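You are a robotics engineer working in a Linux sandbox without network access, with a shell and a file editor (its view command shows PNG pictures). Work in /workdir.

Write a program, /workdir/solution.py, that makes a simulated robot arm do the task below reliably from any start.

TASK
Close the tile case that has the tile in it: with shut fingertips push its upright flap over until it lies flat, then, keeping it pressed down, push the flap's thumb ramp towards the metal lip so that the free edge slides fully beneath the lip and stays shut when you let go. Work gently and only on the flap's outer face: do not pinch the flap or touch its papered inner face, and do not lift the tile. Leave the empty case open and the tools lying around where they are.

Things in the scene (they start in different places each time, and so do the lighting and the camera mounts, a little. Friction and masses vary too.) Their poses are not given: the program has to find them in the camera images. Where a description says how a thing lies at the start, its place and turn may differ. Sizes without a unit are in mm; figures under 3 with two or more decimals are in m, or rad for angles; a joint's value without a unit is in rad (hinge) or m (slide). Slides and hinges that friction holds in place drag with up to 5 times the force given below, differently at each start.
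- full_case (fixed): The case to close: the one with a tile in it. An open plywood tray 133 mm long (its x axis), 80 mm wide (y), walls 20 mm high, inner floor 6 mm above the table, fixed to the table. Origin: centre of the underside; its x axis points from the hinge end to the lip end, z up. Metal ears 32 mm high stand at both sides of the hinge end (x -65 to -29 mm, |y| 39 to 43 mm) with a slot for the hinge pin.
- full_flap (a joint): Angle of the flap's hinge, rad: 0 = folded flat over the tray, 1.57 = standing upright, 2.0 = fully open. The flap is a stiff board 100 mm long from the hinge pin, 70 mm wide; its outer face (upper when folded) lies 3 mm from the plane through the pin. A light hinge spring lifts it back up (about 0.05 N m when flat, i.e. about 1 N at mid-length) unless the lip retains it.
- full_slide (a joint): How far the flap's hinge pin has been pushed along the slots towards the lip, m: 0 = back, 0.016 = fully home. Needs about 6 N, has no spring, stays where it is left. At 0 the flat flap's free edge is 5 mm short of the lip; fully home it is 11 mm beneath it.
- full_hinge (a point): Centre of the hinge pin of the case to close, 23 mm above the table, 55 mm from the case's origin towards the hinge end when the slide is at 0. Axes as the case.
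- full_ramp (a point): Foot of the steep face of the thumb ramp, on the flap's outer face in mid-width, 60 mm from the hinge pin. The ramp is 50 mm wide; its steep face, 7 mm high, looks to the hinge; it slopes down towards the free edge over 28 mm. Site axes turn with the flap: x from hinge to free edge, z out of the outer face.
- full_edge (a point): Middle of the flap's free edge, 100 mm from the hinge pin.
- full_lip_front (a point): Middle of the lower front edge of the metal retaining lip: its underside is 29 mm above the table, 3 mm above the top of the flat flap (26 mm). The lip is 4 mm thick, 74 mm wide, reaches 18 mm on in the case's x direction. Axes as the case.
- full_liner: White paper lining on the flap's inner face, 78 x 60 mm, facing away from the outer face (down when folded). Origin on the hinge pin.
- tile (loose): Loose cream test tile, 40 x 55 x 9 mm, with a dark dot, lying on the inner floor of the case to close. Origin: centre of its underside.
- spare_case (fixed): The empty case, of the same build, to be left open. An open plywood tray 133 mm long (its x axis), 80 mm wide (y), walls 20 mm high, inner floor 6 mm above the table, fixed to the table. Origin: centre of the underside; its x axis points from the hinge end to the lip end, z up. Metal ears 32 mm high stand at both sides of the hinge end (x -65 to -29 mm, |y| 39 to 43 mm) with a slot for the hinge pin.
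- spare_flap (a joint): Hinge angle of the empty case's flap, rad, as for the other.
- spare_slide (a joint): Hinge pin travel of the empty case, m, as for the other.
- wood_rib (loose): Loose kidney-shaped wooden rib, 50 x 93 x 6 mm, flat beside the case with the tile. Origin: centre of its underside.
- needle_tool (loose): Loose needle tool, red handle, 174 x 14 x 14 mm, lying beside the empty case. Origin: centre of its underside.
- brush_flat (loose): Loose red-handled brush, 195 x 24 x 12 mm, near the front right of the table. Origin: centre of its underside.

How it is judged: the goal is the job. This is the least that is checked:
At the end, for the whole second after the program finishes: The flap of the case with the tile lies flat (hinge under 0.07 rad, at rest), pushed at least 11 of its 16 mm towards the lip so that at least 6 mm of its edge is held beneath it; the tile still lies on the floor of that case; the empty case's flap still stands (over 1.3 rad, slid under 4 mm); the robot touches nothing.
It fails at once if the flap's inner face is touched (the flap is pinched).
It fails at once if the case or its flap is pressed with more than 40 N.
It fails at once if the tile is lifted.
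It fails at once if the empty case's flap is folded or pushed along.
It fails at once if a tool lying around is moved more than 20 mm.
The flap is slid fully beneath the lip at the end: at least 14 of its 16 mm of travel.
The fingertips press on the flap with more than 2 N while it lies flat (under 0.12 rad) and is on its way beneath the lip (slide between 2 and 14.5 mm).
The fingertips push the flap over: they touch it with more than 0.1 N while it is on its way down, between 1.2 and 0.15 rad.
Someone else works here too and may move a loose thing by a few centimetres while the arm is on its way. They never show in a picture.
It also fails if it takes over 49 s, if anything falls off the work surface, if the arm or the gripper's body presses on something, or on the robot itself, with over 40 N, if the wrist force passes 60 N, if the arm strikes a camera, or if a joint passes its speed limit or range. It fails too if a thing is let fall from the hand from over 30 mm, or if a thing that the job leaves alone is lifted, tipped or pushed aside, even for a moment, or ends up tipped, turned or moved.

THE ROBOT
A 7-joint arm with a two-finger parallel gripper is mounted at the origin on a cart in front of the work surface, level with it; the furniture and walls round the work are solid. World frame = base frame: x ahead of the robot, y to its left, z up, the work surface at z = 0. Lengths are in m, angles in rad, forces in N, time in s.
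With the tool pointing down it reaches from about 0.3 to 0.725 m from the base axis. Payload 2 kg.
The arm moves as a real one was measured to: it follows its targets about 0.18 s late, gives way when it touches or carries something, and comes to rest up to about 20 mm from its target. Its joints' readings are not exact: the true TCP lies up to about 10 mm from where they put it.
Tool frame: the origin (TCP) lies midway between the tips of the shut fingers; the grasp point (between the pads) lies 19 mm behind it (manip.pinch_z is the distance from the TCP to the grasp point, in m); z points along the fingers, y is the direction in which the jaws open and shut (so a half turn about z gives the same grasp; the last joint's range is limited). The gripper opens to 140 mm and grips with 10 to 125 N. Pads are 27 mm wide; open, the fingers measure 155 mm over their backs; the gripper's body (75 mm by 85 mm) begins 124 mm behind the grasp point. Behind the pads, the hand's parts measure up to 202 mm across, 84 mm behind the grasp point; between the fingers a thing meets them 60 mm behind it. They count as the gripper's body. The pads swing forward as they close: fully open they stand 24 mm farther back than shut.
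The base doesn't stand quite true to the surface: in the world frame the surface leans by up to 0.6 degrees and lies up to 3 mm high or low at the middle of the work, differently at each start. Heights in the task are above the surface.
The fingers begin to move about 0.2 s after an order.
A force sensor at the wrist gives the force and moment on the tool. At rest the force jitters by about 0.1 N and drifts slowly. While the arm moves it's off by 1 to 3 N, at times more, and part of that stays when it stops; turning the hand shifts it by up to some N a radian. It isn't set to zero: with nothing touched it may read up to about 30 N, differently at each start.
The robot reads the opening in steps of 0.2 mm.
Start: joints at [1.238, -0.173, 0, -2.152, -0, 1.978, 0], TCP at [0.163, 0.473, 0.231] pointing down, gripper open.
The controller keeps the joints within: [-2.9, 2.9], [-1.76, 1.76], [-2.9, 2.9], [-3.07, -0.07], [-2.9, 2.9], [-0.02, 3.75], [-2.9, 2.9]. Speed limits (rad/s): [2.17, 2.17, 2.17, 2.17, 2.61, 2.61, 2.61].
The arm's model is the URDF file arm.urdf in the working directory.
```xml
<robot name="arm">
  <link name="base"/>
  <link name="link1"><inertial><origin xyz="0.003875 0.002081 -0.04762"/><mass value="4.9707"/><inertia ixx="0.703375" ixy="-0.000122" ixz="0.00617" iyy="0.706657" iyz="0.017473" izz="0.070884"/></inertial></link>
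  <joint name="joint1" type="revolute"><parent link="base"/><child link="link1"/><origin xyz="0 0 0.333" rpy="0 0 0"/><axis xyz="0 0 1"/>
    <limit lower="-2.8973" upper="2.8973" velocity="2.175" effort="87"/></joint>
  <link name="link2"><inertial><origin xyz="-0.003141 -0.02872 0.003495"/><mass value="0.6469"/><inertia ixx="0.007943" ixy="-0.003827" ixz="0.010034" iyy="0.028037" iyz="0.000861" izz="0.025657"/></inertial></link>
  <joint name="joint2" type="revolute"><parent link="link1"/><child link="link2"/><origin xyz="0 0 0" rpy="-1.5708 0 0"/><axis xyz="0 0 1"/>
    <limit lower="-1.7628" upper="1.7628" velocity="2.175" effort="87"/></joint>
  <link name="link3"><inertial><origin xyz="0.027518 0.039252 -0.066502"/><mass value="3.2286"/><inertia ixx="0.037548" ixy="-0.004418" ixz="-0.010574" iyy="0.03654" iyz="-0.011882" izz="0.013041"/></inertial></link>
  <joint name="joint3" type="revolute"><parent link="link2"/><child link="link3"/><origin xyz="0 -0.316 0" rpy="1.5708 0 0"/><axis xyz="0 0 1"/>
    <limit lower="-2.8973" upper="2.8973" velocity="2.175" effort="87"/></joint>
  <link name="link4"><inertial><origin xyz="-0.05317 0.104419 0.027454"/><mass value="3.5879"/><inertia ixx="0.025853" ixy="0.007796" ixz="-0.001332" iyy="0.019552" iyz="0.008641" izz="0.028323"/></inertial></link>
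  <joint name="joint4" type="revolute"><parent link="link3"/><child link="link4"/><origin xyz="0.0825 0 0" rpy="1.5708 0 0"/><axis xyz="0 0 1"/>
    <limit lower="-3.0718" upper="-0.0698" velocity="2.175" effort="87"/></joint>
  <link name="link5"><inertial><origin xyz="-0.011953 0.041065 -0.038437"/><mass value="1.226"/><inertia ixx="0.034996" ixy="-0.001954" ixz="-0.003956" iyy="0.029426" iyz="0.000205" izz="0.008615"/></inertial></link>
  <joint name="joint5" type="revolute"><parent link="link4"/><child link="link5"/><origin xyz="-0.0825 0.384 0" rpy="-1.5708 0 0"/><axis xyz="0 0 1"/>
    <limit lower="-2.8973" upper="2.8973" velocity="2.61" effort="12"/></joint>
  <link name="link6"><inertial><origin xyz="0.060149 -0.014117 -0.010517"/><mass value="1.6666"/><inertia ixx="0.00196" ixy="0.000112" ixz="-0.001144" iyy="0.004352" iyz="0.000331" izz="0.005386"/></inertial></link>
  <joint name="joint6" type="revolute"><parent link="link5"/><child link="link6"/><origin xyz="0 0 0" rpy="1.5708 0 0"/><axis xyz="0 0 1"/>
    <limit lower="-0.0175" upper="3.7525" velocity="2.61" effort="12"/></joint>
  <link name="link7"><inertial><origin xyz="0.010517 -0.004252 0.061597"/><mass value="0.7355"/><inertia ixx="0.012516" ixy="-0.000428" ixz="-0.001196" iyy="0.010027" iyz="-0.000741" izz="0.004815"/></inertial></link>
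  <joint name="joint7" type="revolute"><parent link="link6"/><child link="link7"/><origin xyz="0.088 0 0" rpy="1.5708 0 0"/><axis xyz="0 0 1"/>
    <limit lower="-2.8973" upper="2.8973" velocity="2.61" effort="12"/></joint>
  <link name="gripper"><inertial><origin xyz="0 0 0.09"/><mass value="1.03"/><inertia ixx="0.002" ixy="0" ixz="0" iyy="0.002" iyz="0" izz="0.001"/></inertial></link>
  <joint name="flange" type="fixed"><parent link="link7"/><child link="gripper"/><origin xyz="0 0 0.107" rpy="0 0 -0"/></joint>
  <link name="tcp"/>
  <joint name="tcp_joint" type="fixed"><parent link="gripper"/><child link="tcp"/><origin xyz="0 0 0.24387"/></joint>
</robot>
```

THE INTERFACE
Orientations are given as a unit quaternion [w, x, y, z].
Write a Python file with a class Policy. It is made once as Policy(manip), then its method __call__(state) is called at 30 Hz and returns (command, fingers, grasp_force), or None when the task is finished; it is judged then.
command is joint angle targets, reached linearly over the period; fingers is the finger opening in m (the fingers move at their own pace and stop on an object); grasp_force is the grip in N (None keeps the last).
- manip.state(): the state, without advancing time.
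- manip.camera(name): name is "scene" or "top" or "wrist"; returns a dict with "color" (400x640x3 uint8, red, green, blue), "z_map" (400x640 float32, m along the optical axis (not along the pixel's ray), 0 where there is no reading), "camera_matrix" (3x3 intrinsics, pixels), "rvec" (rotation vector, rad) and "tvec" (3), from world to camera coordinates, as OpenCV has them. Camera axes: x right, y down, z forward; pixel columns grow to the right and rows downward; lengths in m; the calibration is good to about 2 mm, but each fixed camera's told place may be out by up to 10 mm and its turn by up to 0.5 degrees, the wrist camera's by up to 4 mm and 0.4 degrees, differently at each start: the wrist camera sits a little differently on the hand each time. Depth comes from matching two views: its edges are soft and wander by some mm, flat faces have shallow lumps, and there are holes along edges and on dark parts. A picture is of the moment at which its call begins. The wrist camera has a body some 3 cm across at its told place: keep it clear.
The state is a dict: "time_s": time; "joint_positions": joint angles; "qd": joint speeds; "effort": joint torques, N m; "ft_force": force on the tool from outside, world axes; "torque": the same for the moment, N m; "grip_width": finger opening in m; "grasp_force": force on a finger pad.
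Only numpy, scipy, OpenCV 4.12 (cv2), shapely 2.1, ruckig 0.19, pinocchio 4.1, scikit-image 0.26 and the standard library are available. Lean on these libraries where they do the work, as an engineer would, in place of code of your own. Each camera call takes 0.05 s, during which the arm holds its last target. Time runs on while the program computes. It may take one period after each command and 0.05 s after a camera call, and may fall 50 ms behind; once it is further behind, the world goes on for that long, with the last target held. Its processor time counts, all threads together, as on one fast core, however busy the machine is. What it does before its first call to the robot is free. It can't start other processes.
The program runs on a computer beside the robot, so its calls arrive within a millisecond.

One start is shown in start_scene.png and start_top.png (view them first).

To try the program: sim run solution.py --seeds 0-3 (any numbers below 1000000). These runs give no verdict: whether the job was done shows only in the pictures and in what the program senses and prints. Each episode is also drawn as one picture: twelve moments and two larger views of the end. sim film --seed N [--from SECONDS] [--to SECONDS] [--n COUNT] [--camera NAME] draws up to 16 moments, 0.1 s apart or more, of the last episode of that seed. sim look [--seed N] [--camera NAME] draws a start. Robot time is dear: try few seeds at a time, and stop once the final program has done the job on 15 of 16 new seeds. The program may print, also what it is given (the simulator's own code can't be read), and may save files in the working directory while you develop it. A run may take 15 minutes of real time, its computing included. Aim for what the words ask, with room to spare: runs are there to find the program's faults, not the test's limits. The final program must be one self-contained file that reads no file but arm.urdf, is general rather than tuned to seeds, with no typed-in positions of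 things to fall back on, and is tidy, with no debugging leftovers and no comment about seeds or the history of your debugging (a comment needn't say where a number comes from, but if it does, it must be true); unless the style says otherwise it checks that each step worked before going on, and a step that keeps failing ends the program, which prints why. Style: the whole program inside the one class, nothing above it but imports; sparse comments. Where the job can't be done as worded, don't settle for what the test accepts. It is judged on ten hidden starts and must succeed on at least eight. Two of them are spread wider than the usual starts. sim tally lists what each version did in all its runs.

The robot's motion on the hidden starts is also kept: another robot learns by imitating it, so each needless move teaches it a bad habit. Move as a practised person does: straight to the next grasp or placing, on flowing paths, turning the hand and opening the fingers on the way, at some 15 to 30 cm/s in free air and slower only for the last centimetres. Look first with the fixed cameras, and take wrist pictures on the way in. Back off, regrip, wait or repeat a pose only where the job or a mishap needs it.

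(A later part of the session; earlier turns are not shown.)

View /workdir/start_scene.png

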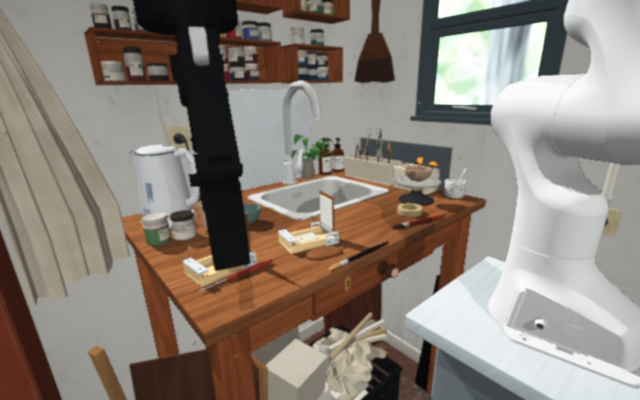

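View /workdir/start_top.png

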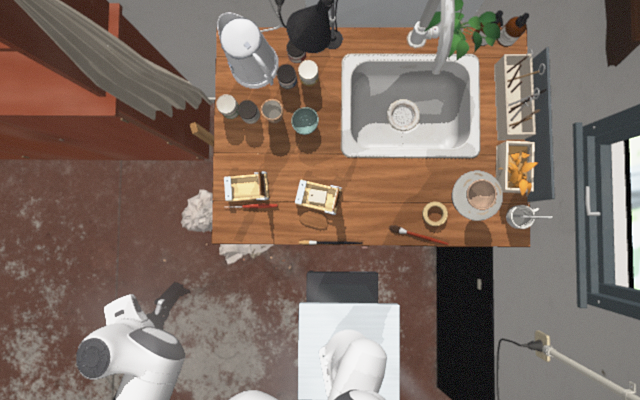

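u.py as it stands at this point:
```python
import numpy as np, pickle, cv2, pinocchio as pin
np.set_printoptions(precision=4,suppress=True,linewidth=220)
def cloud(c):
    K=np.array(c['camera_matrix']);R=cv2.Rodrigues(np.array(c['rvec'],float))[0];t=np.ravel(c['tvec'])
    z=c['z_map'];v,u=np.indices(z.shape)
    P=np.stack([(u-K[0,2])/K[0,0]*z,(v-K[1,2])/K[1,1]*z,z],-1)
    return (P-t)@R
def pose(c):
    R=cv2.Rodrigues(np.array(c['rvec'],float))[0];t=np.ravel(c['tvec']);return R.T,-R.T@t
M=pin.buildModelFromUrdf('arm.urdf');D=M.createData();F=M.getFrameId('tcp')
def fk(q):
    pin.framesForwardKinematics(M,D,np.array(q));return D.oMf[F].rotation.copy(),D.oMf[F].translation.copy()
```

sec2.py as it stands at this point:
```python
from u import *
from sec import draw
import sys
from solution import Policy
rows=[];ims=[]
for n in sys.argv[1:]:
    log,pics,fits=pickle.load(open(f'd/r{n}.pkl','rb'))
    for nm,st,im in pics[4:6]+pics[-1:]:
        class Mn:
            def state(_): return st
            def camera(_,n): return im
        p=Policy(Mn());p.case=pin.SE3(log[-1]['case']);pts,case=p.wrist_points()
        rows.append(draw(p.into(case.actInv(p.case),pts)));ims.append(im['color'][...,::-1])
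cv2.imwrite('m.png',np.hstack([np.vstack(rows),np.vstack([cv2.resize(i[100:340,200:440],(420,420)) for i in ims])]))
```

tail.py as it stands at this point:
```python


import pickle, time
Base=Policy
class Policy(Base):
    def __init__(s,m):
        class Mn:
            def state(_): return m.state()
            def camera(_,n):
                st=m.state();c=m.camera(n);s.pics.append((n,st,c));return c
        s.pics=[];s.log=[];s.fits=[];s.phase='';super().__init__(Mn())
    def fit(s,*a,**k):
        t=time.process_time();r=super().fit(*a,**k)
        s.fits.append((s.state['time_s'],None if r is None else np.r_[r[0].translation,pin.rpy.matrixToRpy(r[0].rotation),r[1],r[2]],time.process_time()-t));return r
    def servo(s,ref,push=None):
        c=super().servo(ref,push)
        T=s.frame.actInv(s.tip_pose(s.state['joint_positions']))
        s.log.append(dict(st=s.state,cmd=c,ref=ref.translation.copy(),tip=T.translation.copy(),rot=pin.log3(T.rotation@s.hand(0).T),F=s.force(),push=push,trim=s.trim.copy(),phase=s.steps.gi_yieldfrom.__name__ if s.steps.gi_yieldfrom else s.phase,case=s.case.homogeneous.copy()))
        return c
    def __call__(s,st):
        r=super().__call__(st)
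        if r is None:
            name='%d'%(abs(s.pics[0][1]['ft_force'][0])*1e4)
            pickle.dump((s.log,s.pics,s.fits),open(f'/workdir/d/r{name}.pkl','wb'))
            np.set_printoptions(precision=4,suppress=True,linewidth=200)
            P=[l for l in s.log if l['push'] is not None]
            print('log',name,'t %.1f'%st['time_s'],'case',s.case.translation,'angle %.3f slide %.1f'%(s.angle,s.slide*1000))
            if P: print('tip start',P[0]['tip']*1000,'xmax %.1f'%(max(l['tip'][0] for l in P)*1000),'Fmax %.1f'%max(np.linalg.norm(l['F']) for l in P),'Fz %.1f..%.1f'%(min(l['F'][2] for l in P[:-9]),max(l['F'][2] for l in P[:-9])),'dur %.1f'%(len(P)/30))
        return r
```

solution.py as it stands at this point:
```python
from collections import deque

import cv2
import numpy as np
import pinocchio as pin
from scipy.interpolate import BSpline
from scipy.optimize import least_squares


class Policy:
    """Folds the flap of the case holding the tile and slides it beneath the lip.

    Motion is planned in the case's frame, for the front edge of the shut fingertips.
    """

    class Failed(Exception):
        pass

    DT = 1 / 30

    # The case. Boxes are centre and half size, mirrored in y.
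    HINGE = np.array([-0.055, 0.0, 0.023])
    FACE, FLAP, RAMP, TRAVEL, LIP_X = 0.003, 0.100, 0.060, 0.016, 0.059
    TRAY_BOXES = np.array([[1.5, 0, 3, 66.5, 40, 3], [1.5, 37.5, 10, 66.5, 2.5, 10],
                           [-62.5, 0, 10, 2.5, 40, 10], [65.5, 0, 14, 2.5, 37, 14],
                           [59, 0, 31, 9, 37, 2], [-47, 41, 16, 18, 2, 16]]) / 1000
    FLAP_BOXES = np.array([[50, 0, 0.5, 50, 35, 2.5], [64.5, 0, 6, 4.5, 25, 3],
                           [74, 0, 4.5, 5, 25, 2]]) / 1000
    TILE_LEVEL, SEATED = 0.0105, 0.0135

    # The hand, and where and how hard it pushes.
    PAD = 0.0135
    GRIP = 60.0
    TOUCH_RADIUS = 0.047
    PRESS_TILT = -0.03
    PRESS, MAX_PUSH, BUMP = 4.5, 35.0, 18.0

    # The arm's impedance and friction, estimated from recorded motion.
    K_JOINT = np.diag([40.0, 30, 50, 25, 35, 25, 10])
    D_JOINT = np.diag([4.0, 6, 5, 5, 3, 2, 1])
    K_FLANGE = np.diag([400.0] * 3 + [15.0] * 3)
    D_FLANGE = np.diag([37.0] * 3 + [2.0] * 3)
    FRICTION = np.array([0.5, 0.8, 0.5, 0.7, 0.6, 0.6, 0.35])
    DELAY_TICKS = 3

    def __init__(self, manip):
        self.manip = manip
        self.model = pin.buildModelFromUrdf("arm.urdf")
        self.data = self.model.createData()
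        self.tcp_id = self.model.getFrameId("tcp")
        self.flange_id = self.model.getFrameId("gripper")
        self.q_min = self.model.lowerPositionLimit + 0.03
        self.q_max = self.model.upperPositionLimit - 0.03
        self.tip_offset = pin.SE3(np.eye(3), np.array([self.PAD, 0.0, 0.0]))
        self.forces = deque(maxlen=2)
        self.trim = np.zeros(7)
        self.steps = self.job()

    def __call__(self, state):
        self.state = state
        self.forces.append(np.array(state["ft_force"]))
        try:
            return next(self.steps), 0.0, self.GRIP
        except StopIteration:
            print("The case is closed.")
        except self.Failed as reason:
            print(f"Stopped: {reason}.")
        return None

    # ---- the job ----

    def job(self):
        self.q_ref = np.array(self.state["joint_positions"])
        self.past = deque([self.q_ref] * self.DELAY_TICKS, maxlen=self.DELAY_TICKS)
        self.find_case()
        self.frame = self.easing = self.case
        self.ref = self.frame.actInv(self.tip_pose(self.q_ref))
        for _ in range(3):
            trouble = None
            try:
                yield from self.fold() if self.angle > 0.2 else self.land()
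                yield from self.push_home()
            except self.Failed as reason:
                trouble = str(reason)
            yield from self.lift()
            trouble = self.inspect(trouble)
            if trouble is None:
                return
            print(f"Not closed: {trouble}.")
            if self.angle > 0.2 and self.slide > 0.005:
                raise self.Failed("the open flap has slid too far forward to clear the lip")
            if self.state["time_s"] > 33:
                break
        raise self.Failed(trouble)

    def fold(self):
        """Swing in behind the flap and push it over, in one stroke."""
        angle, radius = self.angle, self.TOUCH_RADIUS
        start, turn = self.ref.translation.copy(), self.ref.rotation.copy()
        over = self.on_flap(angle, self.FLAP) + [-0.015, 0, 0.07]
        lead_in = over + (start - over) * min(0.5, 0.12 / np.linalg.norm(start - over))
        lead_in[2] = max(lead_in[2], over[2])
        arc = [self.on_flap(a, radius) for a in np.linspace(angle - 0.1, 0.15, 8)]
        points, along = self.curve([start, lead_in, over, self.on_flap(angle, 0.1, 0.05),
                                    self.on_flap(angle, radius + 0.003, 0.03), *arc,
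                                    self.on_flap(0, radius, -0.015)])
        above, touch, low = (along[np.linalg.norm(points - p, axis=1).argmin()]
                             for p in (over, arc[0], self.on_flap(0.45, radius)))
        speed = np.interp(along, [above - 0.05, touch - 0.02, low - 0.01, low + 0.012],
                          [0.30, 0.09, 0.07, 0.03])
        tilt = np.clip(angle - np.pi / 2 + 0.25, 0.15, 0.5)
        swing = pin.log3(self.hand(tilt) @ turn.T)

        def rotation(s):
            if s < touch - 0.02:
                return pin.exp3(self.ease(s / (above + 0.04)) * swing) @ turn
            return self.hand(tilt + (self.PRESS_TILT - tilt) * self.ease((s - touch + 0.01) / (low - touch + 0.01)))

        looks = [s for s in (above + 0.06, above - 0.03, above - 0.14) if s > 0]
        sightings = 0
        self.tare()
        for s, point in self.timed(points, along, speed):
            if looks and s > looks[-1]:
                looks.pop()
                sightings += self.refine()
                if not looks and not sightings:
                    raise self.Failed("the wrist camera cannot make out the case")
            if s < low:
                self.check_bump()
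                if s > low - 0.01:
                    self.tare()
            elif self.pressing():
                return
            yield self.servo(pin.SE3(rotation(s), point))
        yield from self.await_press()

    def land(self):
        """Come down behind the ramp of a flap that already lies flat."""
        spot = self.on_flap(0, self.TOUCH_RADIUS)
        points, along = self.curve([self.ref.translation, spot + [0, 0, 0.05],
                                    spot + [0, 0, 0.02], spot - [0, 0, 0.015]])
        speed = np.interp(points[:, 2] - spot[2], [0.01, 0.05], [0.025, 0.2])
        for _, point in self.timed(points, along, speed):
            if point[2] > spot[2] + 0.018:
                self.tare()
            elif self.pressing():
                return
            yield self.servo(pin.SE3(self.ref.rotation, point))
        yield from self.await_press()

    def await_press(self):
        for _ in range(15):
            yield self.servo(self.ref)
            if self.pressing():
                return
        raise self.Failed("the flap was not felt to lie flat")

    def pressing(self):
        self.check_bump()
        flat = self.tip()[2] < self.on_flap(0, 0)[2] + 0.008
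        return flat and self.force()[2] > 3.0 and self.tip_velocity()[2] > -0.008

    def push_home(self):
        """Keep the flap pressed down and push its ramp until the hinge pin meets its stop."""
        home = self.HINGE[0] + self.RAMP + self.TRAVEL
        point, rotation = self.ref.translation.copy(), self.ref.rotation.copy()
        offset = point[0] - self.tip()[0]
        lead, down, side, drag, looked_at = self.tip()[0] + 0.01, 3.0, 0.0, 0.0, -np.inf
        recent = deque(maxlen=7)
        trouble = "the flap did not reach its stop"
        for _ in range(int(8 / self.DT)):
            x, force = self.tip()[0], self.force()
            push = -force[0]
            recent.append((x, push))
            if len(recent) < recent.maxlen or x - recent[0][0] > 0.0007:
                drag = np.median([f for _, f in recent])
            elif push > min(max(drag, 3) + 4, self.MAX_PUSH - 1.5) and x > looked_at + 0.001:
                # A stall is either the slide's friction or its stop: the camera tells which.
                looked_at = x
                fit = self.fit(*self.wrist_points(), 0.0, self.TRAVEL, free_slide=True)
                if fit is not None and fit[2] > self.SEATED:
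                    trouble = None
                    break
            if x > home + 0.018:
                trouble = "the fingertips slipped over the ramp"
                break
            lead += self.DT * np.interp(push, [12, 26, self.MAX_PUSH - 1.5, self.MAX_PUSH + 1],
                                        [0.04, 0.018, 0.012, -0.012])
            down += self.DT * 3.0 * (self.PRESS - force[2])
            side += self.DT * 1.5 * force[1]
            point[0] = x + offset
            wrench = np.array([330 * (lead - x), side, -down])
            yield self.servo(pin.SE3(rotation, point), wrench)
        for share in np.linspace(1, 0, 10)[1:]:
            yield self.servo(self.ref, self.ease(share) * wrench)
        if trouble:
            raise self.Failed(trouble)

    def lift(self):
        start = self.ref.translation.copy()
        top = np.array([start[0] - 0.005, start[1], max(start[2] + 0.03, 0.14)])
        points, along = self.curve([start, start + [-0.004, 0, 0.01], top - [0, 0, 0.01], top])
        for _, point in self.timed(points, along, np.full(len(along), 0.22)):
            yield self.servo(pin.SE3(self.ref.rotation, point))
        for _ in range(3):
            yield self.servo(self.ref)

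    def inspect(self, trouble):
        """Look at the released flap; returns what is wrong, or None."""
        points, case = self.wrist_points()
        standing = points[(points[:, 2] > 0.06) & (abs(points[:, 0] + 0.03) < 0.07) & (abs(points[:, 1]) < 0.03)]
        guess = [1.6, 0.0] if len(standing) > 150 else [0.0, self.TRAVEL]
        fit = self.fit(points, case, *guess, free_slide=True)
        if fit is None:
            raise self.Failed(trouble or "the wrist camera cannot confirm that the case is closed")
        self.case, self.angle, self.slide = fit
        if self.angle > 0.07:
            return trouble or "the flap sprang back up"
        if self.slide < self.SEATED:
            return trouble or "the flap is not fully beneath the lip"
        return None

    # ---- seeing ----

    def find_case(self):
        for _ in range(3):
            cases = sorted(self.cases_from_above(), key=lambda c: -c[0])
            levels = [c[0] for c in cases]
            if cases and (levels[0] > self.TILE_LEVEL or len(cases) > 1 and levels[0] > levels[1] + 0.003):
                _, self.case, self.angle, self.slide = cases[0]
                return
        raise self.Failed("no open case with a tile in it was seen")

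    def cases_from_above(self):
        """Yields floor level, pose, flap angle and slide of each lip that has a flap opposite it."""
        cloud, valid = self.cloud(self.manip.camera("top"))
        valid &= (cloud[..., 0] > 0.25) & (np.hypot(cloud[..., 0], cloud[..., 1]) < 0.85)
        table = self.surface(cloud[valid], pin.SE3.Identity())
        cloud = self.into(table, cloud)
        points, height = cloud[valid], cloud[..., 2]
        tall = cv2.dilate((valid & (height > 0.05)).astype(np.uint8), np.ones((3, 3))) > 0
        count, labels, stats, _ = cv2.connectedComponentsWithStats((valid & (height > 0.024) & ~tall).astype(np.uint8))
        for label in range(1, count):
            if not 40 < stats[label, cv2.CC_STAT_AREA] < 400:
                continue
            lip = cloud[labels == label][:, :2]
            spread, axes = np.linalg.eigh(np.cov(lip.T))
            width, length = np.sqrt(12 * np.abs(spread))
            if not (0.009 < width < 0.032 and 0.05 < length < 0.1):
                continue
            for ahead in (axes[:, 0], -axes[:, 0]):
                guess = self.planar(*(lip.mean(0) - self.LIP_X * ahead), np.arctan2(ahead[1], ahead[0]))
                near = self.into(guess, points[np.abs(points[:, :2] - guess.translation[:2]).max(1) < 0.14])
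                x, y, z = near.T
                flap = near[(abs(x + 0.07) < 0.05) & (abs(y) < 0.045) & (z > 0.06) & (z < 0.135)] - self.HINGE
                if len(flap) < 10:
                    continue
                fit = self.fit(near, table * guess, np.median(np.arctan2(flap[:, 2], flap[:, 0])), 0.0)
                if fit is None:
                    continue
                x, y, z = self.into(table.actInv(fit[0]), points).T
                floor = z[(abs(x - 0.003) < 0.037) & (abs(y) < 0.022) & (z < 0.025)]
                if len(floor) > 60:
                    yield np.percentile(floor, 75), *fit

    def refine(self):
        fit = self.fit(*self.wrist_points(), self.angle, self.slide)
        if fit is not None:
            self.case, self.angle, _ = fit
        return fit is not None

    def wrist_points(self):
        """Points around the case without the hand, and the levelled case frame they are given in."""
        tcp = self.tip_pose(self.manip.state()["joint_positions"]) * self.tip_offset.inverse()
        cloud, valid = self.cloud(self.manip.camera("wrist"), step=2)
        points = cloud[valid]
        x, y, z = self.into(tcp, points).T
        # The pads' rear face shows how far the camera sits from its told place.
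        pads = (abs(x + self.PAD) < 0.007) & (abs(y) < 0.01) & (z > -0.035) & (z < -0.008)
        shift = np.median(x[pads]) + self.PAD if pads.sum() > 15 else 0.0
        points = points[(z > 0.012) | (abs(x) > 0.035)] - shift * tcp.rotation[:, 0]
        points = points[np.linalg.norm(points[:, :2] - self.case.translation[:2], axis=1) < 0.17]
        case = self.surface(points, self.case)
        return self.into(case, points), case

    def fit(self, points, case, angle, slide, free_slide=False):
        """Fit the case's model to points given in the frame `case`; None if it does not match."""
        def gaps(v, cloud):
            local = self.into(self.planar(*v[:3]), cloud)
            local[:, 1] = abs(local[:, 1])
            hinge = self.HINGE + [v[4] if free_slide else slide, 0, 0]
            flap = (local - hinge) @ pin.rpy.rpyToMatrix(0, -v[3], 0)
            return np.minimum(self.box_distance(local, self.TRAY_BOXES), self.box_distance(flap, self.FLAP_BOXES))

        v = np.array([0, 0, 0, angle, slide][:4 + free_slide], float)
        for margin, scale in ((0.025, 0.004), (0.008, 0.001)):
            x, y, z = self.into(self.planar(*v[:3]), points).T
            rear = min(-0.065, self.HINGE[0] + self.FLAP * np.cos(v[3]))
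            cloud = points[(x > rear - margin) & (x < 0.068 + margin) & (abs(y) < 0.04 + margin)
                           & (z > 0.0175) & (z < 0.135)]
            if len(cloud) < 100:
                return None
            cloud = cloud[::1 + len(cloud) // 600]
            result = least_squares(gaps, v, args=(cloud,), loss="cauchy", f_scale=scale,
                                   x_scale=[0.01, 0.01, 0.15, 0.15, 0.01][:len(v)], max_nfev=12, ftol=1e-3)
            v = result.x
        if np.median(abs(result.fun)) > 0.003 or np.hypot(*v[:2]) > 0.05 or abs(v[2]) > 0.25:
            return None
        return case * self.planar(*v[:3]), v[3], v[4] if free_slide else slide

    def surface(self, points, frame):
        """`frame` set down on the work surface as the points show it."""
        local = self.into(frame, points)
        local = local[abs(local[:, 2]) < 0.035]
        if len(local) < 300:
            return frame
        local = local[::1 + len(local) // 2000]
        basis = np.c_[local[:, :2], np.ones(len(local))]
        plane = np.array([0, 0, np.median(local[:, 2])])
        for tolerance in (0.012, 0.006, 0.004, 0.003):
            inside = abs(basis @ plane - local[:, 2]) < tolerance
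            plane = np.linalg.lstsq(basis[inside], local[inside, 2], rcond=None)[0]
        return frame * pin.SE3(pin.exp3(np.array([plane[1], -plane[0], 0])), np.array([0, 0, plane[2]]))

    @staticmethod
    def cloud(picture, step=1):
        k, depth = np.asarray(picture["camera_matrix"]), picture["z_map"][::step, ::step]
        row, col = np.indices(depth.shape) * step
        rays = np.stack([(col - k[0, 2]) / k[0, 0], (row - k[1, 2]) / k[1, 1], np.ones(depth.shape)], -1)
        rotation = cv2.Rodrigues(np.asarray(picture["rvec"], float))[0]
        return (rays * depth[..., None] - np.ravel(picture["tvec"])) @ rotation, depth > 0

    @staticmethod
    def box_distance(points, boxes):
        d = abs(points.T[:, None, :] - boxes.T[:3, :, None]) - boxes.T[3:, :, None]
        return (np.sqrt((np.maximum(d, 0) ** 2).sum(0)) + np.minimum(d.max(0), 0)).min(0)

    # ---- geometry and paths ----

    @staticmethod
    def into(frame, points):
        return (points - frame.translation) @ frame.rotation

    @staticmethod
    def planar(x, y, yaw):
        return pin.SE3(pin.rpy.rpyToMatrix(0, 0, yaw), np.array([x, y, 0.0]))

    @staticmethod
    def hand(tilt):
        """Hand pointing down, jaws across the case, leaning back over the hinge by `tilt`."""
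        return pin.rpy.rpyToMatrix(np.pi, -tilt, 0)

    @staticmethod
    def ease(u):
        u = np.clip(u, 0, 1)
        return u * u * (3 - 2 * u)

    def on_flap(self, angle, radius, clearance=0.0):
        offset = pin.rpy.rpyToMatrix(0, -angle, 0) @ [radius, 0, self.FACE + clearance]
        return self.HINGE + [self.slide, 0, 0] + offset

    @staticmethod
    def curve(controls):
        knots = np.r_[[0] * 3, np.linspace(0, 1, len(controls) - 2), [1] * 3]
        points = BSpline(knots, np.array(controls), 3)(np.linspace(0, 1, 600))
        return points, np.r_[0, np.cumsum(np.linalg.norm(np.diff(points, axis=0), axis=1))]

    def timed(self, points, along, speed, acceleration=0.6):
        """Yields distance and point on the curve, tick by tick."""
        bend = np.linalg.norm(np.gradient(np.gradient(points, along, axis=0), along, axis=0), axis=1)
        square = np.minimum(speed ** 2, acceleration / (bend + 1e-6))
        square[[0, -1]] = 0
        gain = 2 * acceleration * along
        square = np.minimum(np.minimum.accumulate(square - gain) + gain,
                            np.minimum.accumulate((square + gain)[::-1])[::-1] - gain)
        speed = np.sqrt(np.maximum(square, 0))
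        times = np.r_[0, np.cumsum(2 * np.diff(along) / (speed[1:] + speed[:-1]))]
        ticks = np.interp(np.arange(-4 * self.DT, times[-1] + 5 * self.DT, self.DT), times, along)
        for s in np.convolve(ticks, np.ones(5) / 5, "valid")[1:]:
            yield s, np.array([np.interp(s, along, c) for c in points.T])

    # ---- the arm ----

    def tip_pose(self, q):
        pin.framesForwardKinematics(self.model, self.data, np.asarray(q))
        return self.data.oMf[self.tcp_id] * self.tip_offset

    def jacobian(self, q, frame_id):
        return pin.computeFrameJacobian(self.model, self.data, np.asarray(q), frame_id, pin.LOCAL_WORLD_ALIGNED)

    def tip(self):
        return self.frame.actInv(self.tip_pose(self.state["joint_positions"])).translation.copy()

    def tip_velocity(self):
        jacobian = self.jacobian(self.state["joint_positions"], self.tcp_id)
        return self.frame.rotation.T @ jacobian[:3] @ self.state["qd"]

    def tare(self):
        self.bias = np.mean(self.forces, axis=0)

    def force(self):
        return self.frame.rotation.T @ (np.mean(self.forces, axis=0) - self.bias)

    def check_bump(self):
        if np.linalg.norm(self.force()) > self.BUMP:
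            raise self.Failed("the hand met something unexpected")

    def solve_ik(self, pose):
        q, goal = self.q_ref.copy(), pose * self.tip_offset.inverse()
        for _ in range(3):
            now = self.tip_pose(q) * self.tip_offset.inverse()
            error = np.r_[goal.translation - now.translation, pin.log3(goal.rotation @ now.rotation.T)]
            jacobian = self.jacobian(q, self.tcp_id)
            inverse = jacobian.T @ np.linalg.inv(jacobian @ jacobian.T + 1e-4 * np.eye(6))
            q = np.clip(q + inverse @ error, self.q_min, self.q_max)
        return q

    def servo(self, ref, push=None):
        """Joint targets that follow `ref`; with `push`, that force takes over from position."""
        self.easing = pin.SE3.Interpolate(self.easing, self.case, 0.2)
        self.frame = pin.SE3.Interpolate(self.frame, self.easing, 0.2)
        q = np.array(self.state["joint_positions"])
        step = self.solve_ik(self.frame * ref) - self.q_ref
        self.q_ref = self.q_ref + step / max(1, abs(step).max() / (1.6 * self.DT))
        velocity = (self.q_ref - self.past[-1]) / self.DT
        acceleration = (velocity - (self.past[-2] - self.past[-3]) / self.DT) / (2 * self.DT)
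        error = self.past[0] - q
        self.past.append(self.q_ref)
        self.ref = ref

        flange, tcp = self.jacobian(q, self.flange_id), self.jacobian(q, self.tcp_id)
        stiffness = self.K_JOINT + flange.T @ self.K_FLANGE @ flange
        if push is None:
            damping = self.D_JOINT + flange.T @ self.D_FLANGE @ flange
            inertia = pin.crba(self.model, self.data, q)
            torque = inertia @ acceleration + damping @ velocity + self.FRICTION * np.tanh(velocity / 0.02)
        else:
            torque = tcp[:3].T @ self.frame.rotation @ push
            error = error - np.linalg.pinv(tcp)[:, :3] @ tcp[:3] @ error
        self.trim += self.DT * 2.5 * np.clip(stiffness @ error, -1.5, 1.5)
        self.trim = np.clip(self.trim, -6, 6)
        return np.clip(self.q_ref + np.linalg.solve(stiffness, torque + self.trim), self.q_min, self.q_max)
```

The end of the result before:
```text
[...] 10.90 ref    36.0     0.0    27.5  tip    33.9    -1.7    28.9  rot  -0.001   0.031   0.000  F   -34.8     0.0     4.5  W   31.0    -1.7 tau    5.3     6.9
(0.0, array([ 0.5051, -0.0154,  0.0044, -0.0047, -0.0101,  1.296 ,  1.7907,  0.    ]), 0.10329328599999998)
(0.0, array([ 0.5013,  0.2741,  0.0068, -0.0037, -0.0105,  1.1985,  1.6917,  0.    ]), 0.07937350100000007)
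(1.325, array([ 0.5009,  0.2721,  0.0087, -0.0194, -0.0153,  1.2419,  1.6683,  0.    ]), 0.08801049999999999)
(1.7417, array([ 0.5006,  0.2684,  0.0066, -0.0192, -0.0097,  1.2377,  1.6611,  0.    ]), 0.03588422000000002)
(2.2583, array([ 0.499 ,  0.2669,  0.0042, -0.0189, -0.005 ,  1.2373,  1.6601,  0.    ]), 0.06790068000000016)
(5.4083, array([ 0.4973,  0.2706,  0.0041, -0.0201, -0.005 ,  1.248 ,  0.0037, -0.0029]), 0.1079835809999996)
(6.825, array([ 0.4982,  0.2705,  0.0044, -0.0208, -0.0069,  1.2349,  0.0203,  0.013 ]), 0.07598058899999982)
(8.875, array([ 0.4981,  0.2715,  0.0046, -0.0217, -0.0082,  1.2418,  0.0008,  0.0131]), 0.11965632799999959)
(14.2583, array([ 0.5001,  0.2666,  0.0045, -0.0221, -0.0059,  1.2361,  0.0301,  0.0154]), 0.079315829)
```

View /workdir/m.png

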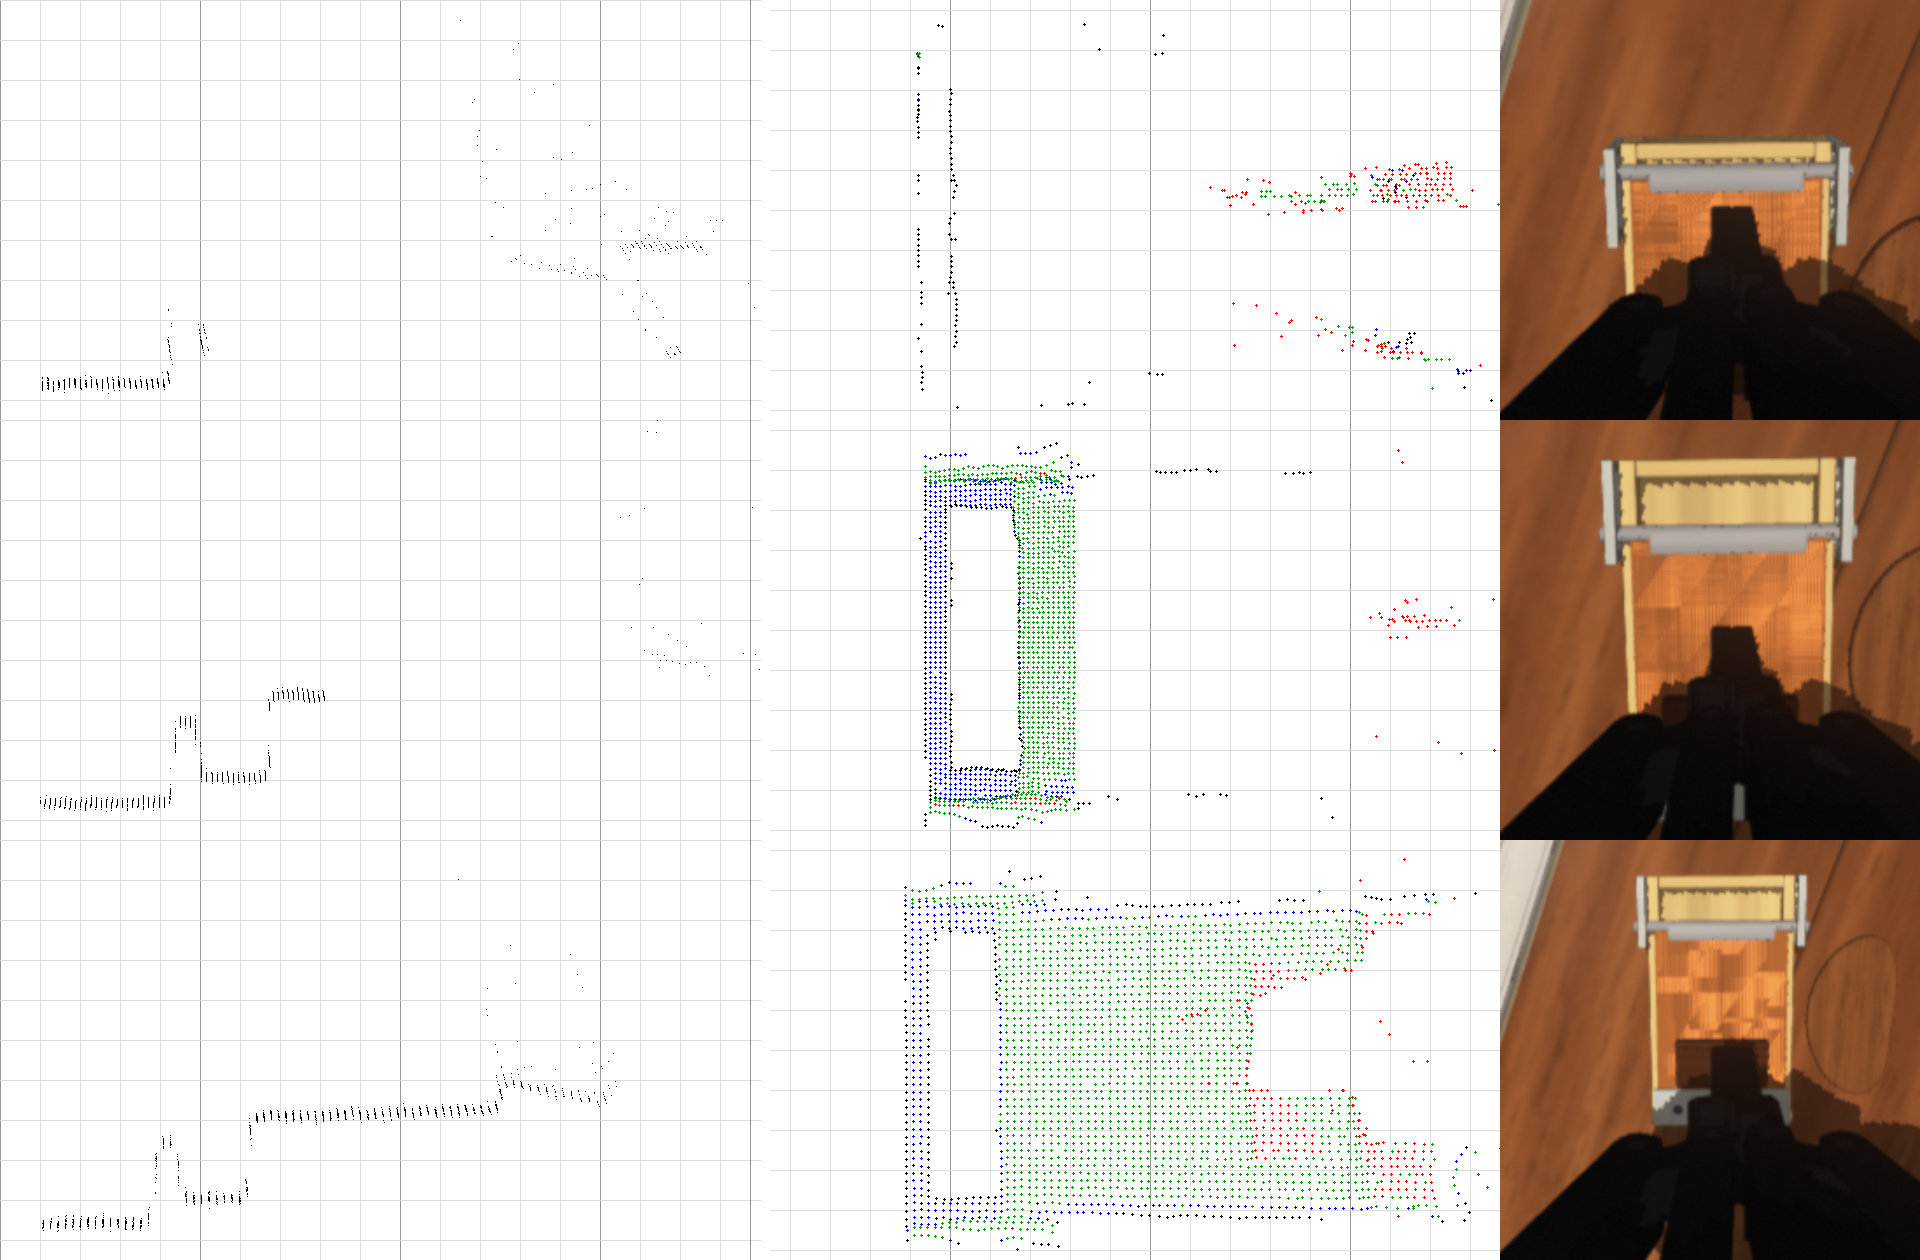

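```bash
cd /workdir; cat > ed.py <<'E'
s=open('solution.py').read()
def rep(a,b):
    global s
    assert s.count(a)==1,a
    s=s.replace(a,b)
def cut(a,b,new):
    global s
    s=s[:s.index(a)]+new+s[s.index(b):]
def save(): open('solution.py','w').write(s)
E
python3 - <<'E'
from ed import *
cut('    def inspect','    # ---- seeing','''    def inspect(self, trouble):
        """Look at the released flap; returns what is wrong, or None."""
        points, case = self.wrist_points(step=1)
        x, y, z = points.T
        standing = points[(abs(x + 0.045) < 0.06) & (abs(y) < 0.03) & (z > 0.06) & (z < 0.13)] - self.HINGE
        if len(standing) > 400:
            fit = self.fit(points, case, np.median(np.arctan2(standing[:, 2], standing[:, 0])), 0.0, free_slide=True)
        else:
            slide = self.slide_seen(points)
            fit = None if slide is None else self.fit(points, case, 0.0, slide)
        if fit is None:
            raise self.Failed(trouble or "the wrist camera cannot confirm that the case is closed")
        self.case, self.angle, self.slide = fit
        if self.angle > 0.07:
            return trouble or "the flap sprang back up"
        if self.slide < self.SEATED:
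            return trouble or "the flap is not fully beneath the lip"
        return None

''')
rep('''    def wrist_points(self):''','''    def slide_seen(self, points):
        """Slide of the flat flap, from how far its hinge stands ahead of the tray's rear edge."""
        x, _, z = points[(abs(points[:, 1]) < 0.02) & (abs(points[:, 0] + 0.045) < 0.045) & (points[:, 2] < 0.032)].T
        wall, flap = np.sort(x[z > 0.014]), np.sort(x[z > 0.0235])
        return flap[30] - wall[30] - self.HINGE_GAP if len(flap) > 200 else None

    def wrist_points(self, step=2):''')
rep('self.manip.camera("wrist"), step=2)','self.manip.camera("wrist"), step)')
rep("(z > 0.012) | (abs(x) > 0.035)","(z > -0.005) | (abs(x) > 0.035)")
rep("    TILE_LEVEL, SEATED = 0.0105, 0.0135","    TILE_LEVEL, HINGE_GAP, SEATED = 0.0105, 0.007, 0.014")
rep("[[50, 0, 0.5, 50, 35, 2.5],","[[48.5, 0, 0.5, 51.5, 35, 2.5],")
rep('''            elif push > min(max(drag, 3) + 4, self.MAX_PUSH - 1.5) and x > looked_at + 0.001:
                # A stall is either the slide's friction or its stop: the camera tells which.
                looked_at = x
                fit = self.fit(*self.wrist_points(), 0.0, self.TRAVEL, free_slide=True)
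                if fit is not None and fit[2] > self.SEATED:
''','''            elif push > min(max(drag, 3) + 4, self.MAX_PUSH - 2) and tick >= next_look:
                # A stall is either the slide's friction or its stop: the camera tells which.
                next_look = tick + 20
                slide = self.slide_seen(self.wrist_points(step=1)[0])
                if slide is not None and slide > self.SEATED:
''')
rep("lead, down, side, drag, looked_at = self.tip()[0] + 0.01, 3.0, 0.0, 0.0, -np.inf","lead, down, side, drag, next_look = self.tip()[0] + 0.015, 2.0, 0.0, 0.0, 0")
rep("for _ in range(int(8 / self.DT))","for tick in range(int(9 / self.DT))")
rep('''        speed = np.interp(along, [above - 0.05, touch - 0.02, low - 0.01, low + 0.012],
                          [0.30, 0.09, 0.07, 0.03])''','''        speed = np.interp(along, [above - 0.05, touch - 0.02, low - 0.015, low + 0.01],
                          [0.30, 0.09, 0.06, 0.018])''')
rep("np.pi / 2 + 0.25, 0.15, 0.5","np.pi / 2 + 0.18, 0.12, 0.5")
rep("(s - touch + 0.01) / (low - touch + 0.01)","(s - touch + 0.015) / (low - touch + 0.01)")
rep('''                if s > low - 0.01:
                    self.tare()
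''','')
rep('''            if point[2] > spot[2] + 0.018:
                self.tare()
            elif self.pressing():''','''            if self.pressing():''')
rep("[0.025, 0.2])\n","[0.018, 0.2])\n        self.tare()\n")
cut("    def pressing","    def push_home",'''    def pressing(self):
        """Whether the descent has ended on the flat flap; zeroes the force while still clear of it."""
        self.check_bump()
        height, sinking = self.tip()[2] - self.on_flap(0, 0)[2], self.tip_velocity()[2] < -0.008
        if height > 0.009:
            if sinking:
                self.tare()
            return False
        return self.force()[2] > 3.0 and not sinking

''')
rep("TOUCH_RADIUS = 0.047","TOUCH_RADIUS = 0.050")
rep("4.5, 35.0, 18.0","4.0, 35.0, 20.0")
save()
E
cat > gs.py <<'E'
from u import *
import sys,time
from solution import Policy
for n in sys.argv[1:]:
    log,pics,fits=pickle.load(open(f'd/r{n}.pkl','rb'));out=[]
    for nm,st,im in pics[4:]:
        class Mn:
            def state(_): return st
            def camera(_,n): return im
        p=Policy(Mn());p.case=pin.SE3(log[-1]['case']);t=time.process_time();pts,case=p.wrist_points(1);out.append(p.slide_seen(pts));t=time.process_time()-t
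    print(n,np.array(out,float)*1000,t,p.inspect(None),p.angle)
E
OMP_NUM_THREADS=1 python3 gs.py 48794 13809 3651 44172
```

```text
48794 [17.1636] 0.43982627900000004 None 0.033633457986690436
13809 [ 0.7449 16.8789 16.7937 16.5418] 0.09583202899999987 None 0.030391724763075823
3651 [ 0.8758 16.3007 16.3218 16.6172] 0.104589131 None 0.03199882038864064
44172 [ 0.6395 16.2637 17.1228] 0.06425248200000011 None 0.03467043667827043
```

```bash
cd /workdir; sed -i 's/0.0105, 0.007, 0.014/0.0105, 0.0077, 0.0145/' solution.py; sed -i "s/'dur %.1f'%(len(P)\/30))/'dur %.1f'%(len(P)\/30),'land %.1f'%max(l['F'][2] for l in P[:4]),'ymax %.1f'%(1e3*max(abs(l['tip'][1]) for l in s.log[s.log.index(P[0]) if False else len(s.log)-len(P)-30:])),'pics',len(s.pics),'nofit',sum(f[1] is None for f in s.fits))/" tail.py; cat solution.py tail.py > dev.py; sim run dev.py --seeds 4-7
```

```text
seed 4: ran (9.92 s, 0.17 s of it while the program computed)
  peaks (forces smoothed over 0.04 s; joint_speed as a share of its limit): {'wrist_N': 19.46, 'joint_speed': 0.43}
  printed:
    The case is closed.
    log 110230 t 8.5 case [0.4869 0.2443 0.0029] angle 0.034 slide 16.1
    tip start [-6.6989  0.2686 27.9346] xmax 27.9 Fmax 18.9 Fz -1.6..10.2 dur 2.1 land 8.1 ymax 7.5 pics 7 nofit 0
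seed 5: ran (10.63 s, 0.22 s of it while the program computed)
  peaks (forces smoothed over 0.04 s; joint_speed as a share of its limit): {'wrist_N': 16.64, 'joint_speed': 0.74}
  printed:
    The case is closed.
    log 21223 t 9.2 case [ 0.4948 -0.0694 -0.0001] angle 0.031 slide 15.0
    tip start [-6.1811 -0.4263 28.7959] xmax 29.7 Fmax 15.5 Fz -0.4..11.6 dur 2.0 land 11.6 ymax 4.0 pics 7 nofit 0
seed 6: ran (10.47 s, 0.22 s of it while the program computed)
  peaks (forces smoothed over 0.04 s; joint_speed as a share of its limit): {'wrist_N': 21.24, 'joint_speed': 0.36}
  printed:
    The case is closed.
    log 48610 t 9.0 case [0.5115 0.2469 0.0087] angle 0.032 slide 15.2
    tip start [-3.8221  0.0684 23.2803] xmax 26.5 Fmax 22.0 Fz -0.4..6.9 dur 2.4 land 6.6 ymax 5.8 pics 7 nofit 1
seed 7: ran (10.54 s, 0.19 s of it while the program computed)
  peaks (forces smoothed over 0.04 s; joint_speed as a share of its limit): {'wrist_N': 21.82, 'joint_speed': 0.68}
  printed:
    The case is closed.
    log 26173 t 9.1 case [0.5036 0.0868 0.006 ] angle 0.032 slide 15.5
    tip start [-5.816   0.1797 24.6719] xmax 25.7 Fmax 21.2 Fz -1.5..11.4 dur 2.2 land 11.4 ymax 7.5 pics 7 nofit 0
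seed 4 drawn, picture: /workdir/pics/film_16_4.png
seed 5 drawn, picture: /workdir/pics/film_16_5.png
seed 6 drawn, picture: /workdir/pics/film_16_6.png
seed 7 drawn, picture: /workdir/pics/film_16_7.png
4 run
```

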